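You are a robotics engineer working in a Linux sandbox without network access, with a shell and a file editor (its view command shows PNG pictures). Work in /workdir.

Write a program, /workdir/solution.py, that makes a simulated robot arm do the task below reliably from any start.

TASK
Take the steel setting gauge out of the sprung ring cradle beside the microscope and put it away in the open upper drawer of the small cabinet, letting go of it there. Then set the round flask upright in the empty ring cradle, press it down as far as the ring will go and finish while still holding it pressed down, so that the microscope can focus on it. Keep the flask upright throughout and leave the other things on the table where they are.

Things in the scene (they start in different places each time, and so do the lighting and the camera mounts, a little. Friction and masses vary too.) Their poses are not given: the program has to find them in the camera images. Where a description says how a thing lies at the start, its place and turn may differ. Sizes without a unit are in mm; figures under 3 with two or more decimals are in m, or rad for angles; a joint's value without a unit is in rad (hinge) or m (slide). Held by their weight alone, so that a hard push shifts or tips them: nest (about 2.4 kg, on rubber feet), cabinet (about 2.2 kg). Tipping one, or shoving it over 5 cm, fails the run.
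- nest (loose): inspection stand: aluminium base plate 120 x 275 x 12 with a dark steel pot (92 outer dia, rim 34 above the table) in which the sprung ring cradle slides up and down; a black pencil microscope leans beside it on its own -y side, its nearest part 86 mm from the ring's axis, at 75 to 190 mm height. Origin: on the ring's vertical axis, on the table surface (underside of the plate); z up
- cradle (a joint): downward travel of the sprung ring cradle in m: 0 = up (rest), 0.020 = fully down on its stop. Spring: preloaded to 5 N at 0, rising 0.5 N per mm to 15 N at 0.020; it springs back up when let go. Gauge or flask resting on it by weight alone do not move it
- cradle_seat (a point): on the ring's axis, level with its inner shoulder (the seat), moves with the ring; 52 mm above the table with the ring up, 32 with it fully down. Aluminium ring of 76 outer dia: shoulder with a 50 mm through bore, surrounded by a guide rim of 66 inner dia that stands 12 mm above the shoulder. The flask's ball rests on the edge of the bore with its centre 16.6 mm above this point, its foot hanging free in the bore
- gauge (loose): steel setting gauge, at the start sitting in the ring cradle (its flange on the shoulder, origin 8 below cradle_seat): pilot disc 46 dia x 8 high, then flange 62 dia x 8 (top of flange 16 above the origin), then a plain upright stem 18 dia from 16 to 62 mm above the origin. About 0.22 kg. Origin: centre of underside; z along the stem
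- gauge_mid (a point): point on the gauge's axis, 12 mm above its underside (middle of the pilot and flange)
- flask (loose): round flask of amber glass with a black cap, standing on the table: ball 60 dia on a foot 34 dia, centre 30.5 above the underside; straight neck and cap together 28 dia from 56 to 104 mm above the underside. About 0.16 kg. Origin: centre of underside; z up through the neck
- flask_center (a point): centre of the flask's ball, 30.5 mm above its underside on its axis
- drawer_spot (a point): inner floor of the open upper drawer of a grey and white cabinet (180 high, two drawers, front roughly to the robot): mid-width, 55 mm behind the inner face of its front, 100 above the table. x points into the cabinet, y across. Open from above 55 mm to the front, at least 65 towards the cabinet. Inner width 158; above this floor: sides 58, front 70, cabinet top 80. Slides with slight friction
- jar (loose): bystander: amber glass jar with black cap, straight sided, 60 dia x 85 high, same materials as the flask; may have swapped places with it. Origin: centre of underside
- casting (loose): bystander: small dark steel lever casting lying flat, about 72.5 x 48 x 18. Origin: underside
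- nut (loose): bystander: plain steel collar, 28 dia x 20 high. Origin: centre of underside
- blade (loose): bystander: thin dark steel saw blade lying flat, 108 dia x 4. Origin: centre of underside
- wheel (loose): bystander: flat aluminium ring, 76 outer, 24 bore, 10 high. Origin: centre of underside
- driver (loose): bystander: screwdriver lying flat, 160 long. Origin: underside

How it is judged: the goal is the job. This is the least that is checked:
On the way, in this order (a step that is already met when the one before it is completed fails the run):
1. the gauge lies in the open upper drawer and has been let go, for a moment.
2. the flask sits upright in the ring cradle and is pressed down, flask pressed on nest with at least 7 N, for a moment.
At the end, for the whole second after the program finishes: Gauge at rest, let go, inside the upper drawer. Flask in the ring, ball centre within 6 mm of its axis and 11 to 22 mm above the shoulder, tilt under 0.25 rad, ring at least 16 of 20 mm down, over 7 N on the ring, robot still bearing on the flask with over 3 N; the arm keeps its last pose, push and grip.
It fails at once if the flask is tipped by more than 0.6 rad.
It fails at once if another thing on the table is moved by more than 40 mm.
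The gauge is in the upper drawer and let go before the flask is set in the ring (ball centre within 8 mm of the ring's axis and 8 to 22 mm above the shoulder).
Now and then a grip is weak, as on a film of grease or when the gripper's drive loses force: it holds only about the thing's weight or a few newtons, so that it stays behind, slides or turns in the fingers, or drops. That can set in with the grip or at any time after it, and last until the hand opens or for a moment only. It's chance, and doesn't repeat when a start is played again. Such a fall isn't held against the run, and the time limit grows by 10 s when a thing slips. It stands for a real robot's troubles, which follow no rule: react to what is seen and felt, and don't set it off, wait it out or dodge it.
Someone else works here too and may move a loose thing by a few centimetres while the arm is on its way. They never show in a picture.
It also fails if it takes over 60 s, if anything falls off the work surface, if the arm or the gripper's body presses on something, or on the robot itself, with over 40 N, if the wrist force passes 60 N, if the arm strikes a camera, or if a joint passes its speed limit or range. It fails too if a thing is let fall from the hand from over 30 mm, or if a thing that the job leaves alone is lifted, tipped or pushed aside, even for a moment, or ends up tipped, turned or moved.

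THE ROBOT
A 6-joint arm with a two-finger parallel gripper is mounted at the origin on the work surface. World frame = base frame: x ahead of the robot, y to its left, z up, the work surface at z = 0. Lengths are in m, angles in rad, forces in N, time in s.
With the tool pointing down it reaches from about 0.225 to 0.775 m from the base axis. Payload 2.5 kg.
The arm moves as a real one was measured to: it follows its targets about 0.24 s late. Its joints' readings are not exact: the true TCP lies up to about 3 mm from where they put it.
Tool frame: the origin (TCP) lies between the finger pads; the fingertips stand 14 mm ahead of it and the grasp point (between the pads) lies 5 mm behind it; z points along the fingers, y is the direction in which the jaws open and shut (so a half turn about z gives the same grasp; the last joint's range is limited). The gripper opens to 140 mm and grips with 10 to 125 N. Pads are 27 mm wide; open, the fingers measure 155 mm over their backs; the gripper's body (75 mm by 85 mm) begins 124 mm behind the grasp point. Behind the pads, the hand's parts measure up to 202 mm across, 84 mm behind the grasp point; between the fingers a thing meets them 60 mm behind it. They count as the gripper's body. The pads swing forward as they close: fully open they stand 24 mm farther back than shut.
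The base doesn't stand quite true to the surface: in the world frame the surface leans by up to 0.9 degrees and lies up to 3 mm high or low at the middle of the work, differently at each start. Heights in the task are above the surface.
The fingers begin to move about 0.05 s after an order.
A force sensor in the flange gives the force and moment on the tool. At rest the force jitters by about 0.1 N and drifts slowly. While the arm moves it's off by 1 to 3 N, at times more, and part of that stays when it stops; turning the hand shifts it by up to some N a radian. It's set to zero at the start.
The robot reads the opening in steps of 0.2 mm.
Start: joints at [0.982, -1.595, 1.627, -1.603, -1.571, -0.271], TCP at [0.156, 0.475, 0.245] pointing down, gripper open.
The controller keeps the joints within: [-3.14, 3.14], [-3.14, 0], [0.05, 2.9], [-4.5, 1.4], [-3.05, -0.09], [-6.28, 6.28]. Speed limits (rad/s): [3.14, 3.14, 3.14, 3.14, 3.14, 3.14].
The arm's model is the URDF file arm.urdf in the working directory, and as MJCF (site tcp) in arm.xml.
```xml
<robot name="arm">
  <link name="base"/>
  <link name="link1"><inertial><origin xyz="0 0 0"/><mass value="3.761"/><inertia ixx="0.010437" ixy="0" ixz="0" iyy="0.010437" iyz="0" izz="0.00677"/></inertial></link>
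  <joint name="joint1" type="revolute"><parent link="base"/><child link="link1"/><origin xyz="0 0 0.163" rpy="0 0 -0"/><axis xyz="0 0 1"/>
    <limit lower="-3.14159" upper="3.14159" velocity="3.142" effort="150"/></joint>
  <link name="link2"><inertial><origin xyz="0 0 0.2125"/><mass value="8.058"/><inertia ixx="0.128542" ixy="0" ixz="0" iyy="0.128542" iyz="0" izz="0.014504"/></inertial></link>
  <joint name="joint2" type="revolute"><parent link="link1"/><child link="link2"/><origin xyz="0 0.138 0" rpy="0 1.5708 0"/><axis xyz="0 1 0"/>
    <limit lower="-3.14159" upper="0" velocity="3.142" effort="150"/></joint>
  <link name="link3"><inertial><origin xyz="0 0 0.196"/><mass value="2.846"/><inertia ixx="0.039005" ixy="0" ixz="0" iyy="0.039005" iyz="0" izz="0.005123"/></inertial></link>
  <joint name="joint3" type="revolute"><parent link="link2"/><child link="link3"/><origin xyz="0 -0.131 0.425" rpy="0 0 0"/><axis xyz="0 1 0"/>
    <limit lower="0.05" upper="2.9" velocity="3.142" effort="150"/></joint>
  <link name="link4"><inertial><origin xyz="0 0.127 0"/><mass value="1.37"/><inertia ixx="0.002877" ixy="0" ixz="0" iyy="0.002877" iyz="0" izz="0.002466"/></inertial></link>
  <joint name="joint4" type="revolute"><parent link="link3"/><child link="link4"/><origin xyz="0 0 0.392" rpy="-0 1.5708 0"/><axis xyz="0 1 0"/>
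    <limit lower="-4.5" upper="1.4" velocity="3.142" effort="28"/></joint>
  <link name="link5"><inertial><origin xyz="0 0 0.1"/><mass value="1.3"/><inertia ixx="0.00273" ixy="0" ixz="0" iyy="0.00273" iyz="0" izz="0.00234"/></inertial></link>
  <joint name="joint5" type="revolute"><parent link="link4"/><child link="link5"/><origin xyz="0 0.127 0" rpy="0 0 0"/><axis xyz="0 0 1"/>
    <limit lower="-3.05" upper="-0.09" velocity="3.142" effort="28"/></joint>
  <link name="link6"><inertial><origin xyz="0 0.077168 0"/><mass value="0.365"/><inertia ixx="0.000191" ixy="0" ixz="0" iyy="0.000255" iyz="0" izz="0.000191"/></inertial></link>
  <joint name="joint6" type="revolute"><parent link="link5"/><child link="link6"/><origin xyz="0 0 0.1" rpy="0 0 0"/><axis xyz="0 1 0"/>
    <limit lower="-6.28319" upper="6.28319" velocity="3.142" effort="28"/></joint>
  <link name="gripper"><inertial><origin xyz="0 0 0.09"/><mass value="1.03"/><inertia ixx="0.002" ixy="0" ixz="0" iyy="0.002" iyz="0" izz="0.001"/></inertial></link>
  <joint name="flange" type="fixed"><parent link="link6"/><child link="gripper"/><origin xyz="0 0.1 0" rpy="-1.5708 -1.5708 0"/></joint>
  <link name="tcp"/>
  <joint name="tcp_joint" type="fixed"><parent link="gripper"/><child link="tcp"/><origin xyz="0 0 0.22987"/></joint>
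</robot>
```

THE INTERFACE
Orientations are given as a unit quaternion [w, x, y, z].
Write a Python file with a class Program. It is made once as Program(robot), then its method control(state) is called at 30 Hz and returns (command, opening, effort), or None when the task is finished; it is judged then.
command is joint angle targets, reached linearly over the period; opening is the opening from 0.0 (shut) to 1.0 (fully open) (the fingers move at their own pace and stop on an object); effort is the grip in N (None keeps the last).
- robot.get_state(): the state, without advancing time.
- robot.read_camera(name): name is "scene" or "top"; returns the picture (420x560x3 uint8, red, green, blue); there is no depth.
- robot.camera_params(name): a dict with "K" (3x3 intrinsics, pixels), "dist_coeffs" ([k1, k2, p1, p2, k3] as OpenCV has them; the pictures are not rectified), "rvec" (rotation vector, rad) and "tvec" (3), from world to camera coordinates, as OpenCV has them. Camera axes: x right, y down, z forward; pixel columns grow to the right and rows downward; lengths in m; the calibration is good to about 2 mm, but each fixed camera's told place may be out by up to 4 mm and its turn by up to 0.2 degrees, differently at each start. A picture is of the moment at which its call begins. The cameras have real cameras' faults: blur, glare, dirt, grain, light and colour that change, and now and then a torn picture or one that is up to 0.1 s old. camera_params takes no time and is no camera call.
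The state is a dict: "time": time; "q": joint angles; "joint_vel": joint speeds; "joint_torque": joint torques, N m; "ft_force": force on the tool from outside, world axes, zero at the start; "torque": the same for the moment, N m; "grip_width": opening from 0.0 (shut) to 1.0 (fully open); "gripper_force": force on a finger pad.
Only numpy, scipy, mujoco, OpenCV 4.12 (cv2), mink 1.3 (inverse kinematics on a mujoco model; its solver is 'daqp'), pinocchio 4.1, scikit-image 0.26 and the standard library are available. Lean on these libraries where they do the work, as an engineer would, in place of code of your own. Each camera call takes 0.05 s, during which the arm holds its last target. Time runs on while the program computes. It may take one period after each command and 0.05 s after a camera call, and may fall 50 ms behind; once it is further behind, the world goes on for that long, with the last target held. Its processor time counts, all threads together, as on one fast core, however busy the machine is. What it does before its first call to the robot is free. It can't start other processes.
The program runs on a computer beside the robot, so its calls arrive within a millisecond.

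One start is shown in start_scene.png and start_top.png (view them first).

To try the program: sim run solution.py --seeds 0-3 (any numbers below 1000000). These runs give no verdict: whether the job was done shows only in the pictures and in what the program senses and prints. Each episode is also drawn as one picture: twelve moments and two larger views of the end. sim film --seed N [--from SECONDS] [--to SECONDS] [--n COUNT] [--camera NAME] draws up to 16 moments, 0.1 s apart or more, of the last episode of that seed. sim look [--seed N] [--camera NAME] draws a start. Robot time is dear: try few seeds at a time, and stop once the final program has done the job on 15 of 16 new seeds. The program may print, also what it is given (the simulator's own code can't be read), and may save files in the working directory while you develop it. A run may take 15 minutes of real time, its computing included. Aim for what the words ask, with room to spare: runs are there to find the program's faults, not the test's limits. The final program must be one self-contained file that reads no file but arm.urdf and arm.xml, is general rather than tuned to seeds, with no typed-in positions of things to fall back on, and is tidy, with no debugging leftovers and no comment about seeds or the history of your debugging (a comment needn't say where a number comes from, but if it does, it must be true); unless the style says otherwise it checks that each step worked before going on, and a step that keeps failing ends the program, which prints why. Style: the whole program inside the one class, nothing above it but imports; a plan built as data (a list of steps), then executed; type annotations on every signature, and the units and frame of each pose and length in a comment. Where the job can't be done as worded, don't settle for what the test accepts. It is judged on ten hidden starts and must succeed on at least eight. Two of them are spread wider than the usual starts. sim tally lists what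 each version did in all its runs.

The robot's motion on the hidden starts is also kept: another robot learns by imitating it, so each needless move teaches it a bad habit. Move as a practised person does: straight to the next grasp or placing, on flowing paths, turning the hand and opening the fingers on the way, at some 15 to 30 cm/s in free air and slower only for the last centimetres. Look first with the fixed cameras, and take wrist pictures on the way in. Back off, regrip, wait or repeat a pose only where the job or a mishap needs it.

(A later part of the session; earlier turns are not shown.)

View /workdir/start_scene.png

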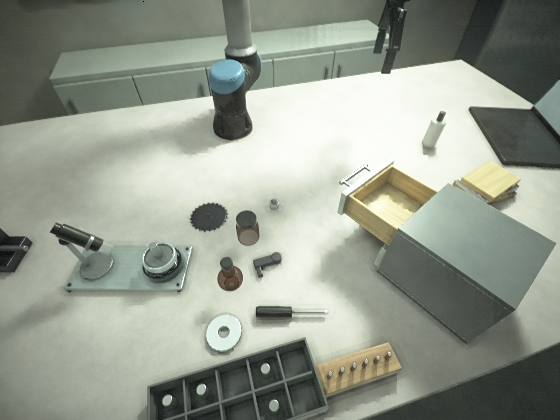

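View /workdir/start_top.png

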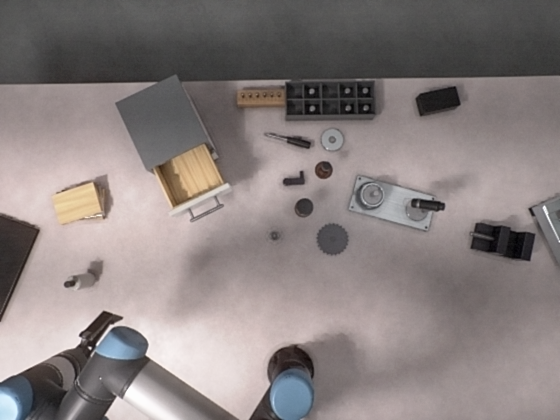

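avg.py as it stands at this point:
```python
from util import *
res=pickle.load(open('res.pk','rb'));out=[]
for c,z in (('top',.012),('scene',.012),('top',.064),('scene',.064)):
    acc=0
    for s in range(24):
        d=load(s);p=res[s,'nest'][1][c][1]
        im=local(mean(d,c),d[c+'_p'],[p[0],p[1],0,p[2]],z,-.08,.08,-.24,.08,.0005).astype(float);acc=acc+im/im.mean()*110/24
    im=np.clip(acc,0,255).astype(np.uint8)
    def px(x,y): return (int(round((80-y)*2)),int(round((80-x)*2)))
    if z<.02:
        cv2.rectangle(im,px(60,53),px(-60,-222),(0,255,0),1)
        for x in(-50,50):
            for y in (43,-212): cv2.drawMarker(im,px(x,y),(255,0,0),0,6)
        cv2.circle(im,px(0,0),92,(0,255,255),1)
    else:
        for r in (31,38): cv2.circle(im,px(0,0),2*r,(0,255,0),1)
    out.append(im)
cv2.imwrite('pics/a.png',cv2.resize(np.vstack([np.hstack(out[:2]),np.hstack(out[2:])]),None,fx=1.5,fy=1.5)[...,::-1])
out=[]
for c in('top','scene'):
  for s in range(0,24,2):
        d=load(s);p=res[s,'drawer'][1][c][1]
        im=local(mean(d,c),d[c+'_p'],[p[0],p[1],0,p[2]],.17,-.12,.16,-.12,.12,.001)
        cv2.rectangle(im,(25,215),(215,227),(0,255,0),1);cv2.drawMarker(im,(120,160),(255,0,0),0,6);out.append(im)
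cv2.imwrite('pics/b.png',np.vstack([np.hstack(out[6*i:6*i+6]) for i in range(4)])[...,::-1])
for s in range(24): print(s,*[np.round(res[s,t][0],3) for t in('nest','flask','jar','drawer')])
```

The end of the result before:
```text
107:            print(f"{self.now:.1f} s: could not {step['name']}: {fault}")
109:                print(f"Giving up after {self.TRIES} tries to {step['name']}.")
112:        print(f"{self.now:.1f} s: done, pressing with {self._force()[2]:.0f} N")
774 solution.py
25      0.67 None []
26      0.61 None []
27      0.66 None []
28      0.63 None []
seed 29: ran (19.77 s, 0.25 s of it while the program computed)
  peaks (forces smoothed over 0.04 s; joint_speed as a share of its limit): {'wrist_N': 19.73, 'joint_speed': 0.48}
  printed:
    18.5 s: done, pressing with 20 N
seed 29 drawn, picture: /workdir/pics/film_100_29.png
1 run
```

```bash
cd /workdir; md5sum solution.py; sim run solution.py --seeds 1000-1015 > fin.txt; sed 's/peaks (.*limit)://' fin.txt | grep -v -e printed: -e drawn | cut -c1-200
cat > mf.py <<'E'
import cv2,re,sys,numpy as np
F=re.findall(r'seed (\d+) drawn, picture: (\S+)',open(sys.argv[1]).read())
T=[]
for s,f in F:
    im=cv2.imread(f);a=cv2.resize(im[30:225,0:300],(420,273));b=im[675+60:675+333,130:530];c=im[675+100:675+373,600+30:600+560]
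    t=np.hstack([b,c]).copy();cv2.putText(t,s,(5,25),0,.8,(0,0,255),2);T.append(t)
for k in range(0,len(T),8):
    G=T[k:k+8];cv2.imwrite(f'pics/end{k//8}.png',np.vstack([np.hstack(G[i:i+2]) for i in range(0,len(G),2)]))
E
python mf.py fin.txt
```

View /workdir/pics/end0.png

View /workdir/pics/end1.png

```text
f47939f4180aa84f916fb8ef792071e0  solution.py
seed 1000: ran (18.07 s, 0.33 s of it while the program computed)
   {'wrist_N': 20.73, 'joint_speed': 0.52}; upsets: ['flask was moved 30 mm at 2.1 s']
    16.8 s: done, pressing with 21 N
seed 1001: ran (19.17 s, 0.33 s of it while the program computed)
   {'wrist_N': 19.42, 'joint_speed': 0.57}; upsets: ['flask was moved 31 mm at 3.1 s']
    17.9 s: done, pressing with 20 N
seed 1002: ran (17.49 s, 0.28 s of it while the program computed)
   {'wrist_N': 20.23, 'joint_speed': 0.52}
    16.2 s: done, pressing with 21 N
seed 1003: ran (19.14 s, 0.33 s of it while the program computed)
   {'wrist_N': 18.62, 'joint_speed': 0.56}; upsets: ['flask was moved 34 mm at 2.4 s']
    17.8 s: done, pressing with 20 N
seed 1004: ran (18.38 s, 0.27 s of it while the program computed)
   {'wrist_N': 18.65, 'joint_speed': 0.5}; upsets: ['cabinet was moved 32 mm at 8.4 s']
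    17.1 s: done, pressing with 20 N
seed 1005: ran (18.44 s, 0.29 s of it while the program computed)
   {'wrist_N': 19.49, 'joint_speed': 0.44}
    17.1 s: done, pressing with 21 N
seed 1006: ran (21.36 s, 0.31 s of it while the program computed)
   {'wrist_N': 18.77, 'joint_speed': 0.41}; upsets: ['flask was moved 27 mm at 2.2 s']
    6.1 s: could not put the gauge in the drawer: the grip on the gauge was weak, so it was put back
    7.2 s: could not put the gauge in the drawer: the grip on the gauge was weak, so it was put back
    20.1 s: done, pressing with 21 N
seed 1007: ran (17.87 s, 0.28 s of it while the program computed)
   {'wrist_N': 21.39, 'joint_speed': 0.51}; upsets: ['cabinet was moved 19 mm at 7.9 s']
    4.9 s: could not put the gauge in the drawer: the grip on the gauge was weak, so it was put back
    16.6 s: done, pressing with 22 N
seed 1008: ran (17.87 s, 0.27 s of it while the program computed)
   {'wrist_N': 20.6, 'joint_speed': 0.55}; upsets: ['flask was moved 19 mm at 2.6 s']
    16.6 s: done, pressing with 22 N
seed 1009: ran (18.72 s, 0.28 s of it while the program computed)
   {'wrist_N': 18.75, 'joint_speed': 0.42}; upsets: ['flask was moved 32 mm at 2.9 s']
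    17.4 s: done, pressing with 20 N
seed 1010: ran (18.14 s, 0.34 s of it while the program computed)
   {'wrist_N': 19.23, 'joint_speed': 0.56}
    16.8 s: done, pressing with 21 N
seed 1011: ran (17.93 s, 0.27 s of it while the program computed)
   {'wrist_N': 19.66, 'joint_speed': 0.55}; upsets: ['flask was moved 32 mm at 2.8 s']
    16.6 s: done, pressing with 21 N
seed 1012: ran (18.27 s, 0.32 s of it while the program computed)
   {'wrist_N': 19.6, 'joint_speed': 0.49}
    17.0 s: done, pressing with 21 N
seed 1013: ran (17.49 s, 0.31 s of it while the program computed)
   {'wrist_N': 18.82, 'joint_speed': 0.39}; upsets: ['flask was moved 30 mm at 3.5 s']
    16.2 s: done, pressing with 21 N
seed 1014: ran (25.56 s, 0.57 s of it while the program computed)
   {'wrist_N': 29.02, 'joint_speed': 0.39}
    17.2 s: could not press the flask down in the ring: the hand stopped too high, so the flask may not be in its seat
    24.3 s: done, pressing with 23 N
seed 1015: ran (18.59 s, 0.31 s of it while the program computed)
   {'wrist_N': 19.39, 'joint_speed': 0.41}; upsets: ['flask was moved 29 mm at 2.4 s']
    17.3 s: done, pressing with 21 N
16 run
```

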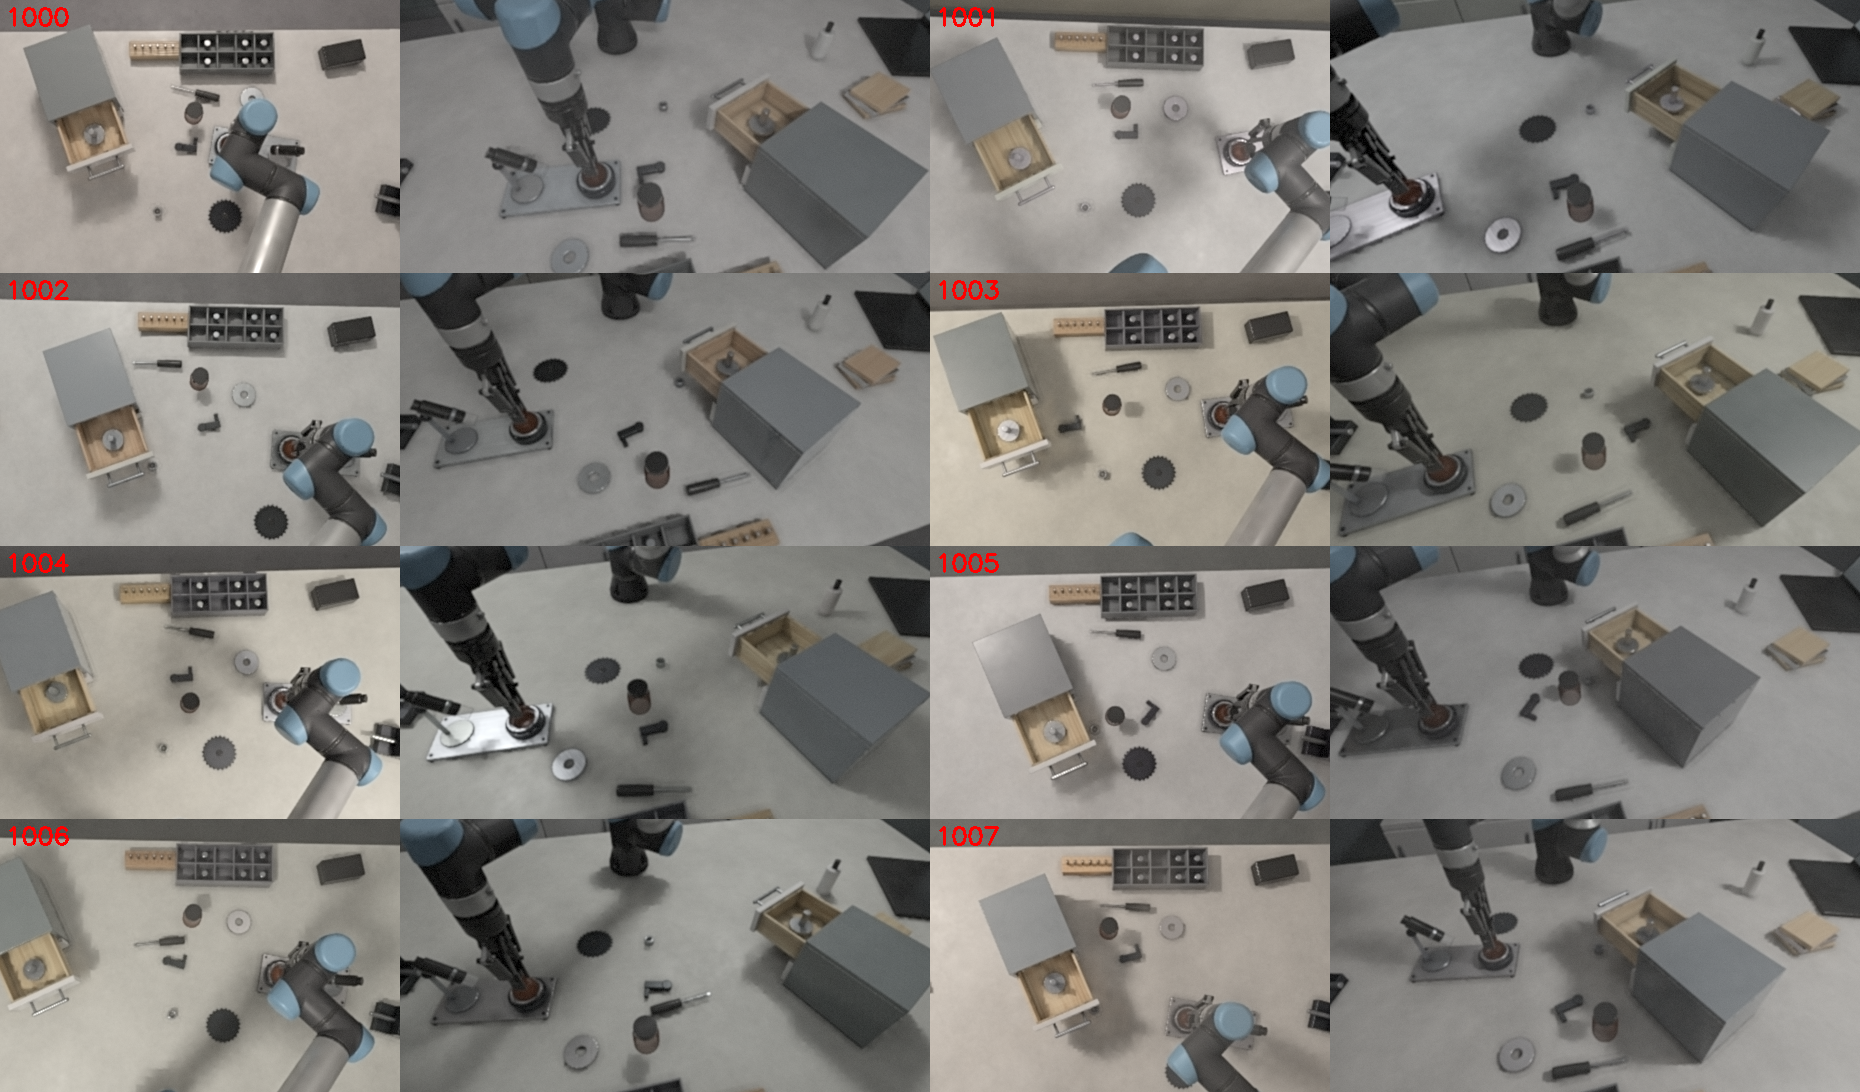

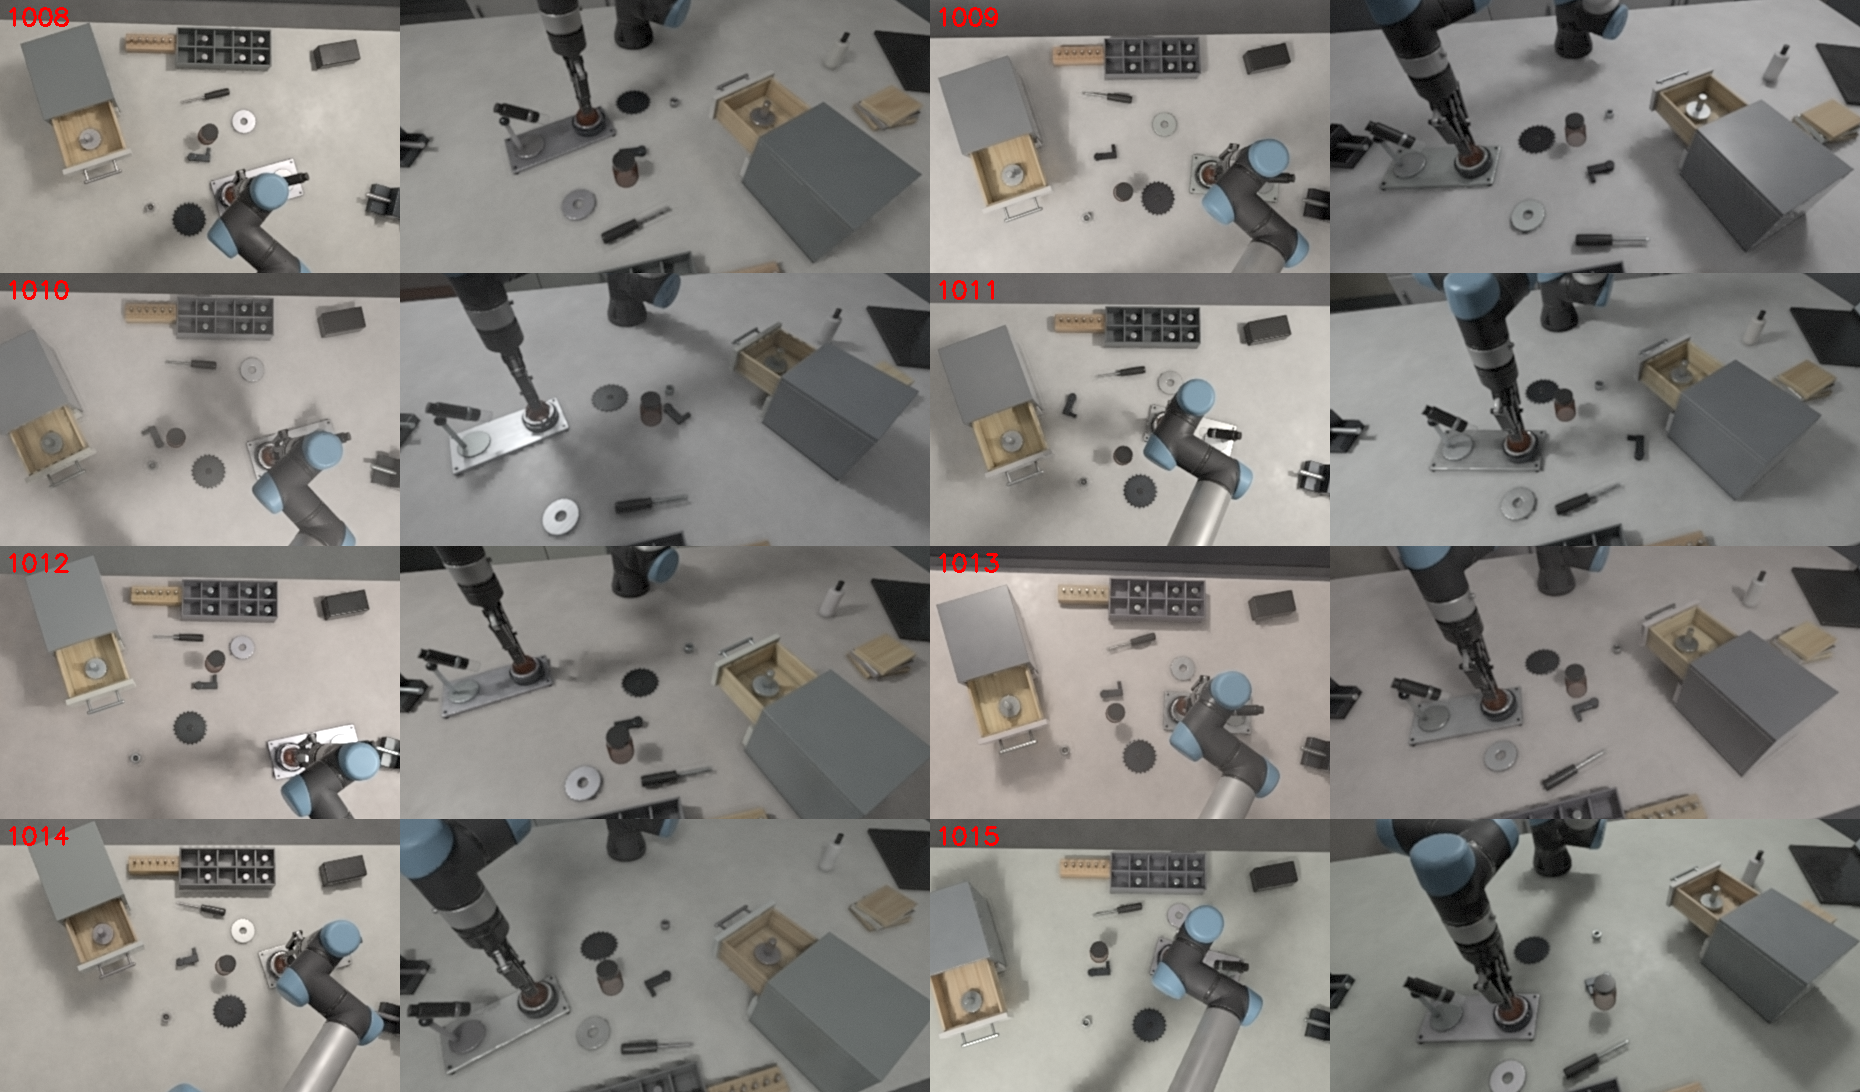

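```bash
cd /workdir; sim film --seed 1014 --from 12.5 --to 24.5 --n 12 --camera scene | tee f.txt; cp $(grep -o '/workdir/pics/[^ ]*png' f.txt) pics/a.png
python - <<'E'
import cv2,re,numpy as np
F=re.findall(r'seed (\d+) drawn, picture: (\S+)',open('fin.txt').read());T=[]
for s,f in F:
    im=cv2.imread(f);a=cv2.cvtColor(im[0:225,0:300],6);b=cv2.cvtColor(im[450:675,900:1200],6)
    t=cv2.resize(np.dstack([a,a,b])[60:200,40:280],None,fx=2,fy=2,interpolation=cv2.INTER_CUBIC);t=cv2.convertScaleAbs(t,alpha=1.4);cv2.putText(t,s,(5,20),0,.6,(0,255,0),2);T.append(t)
cv2.imwrite('pics/b.png',np.vstack([np.hstack(T[i:i+4]) for i in range(0,16,4)]))
E
sim tally solution.py | tail -8
```

View /workdir/pics/a.png

View /workdir/pics/b.png

```text
picture: /workdir/pics/part_0_1014.png
version 7, dev.py: 4 runs, on seeds 24-27; peak wrist force 62 N, highest fall 177 mm, largest shift of a thing to be left alone 244 mm
version 8, dev.py: 10 runs, on seeds 28-37; peak wrist force 8 N, highest fall 155 mm, largest shift of a thing to be left alone 66 mm
version 9, dev.py: 6 runs, on seeds 24-25,30,34-35,37; peak wrist force 23 N, highest fall 138 mm, largest shift of a thing to be left alone 66 mm
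version 10, dev.py: 2 runs, on seeds 24,35; peak wrist force 20 N, highest fall 125 mm, largest shift of a thing to be left alone 32 mm
version 11, dev.py: 6 runs, on seeds 38-43; peak wrist force 36 N, highest fall 48 mm, largest shift of a thing to be left alone 0 mm
version 12, dev.py: 2 runs, on seeds 44-45; peak wrist force 29 N, highest fall 0 mm, largest shift of a thing to be left alone 0 mm
version 13, dev.py: 4 runs, on seeds 46-49; peak wrist force 20 N, highest fall 0 mm, largest shift of a thing to be left alone 0 mm
version 14, solution.py as it stands: 17 runs, on seeds 29,1000-1015; peak wrist force 29 N, highest fall 0 mm, largest shift of a thing to be left alone 0 mm
```

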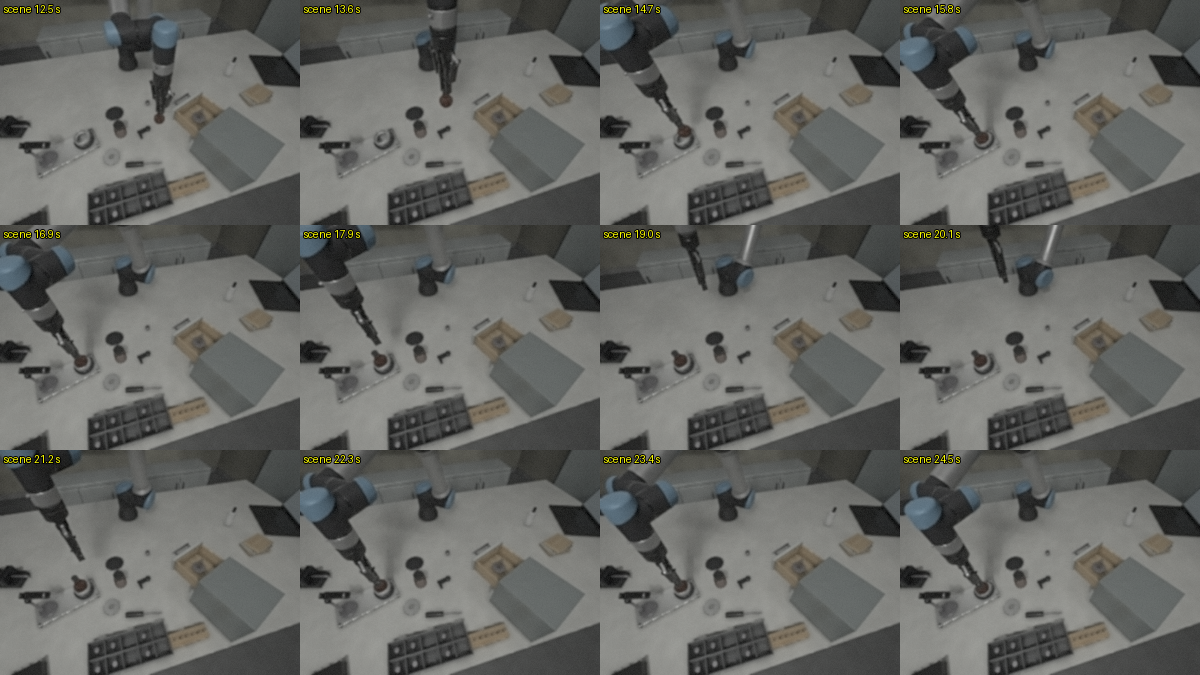

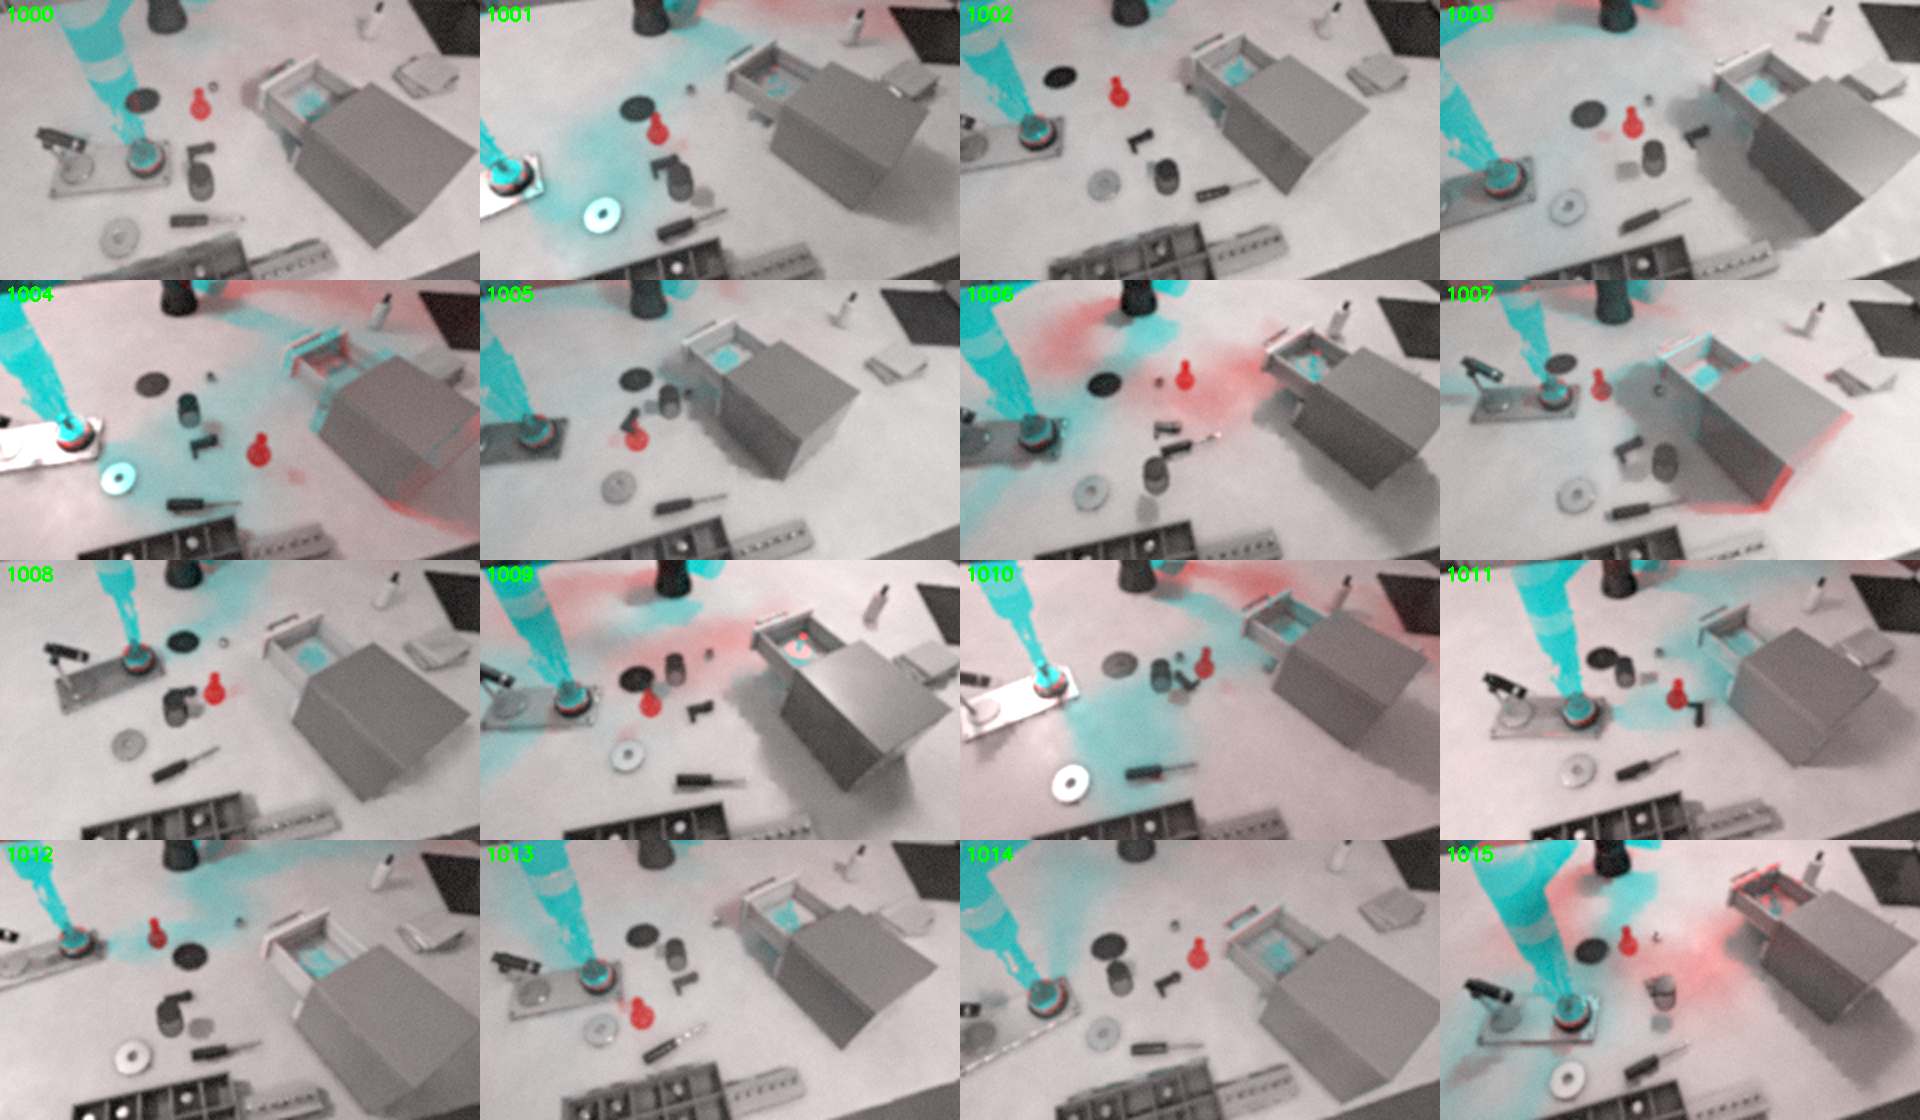

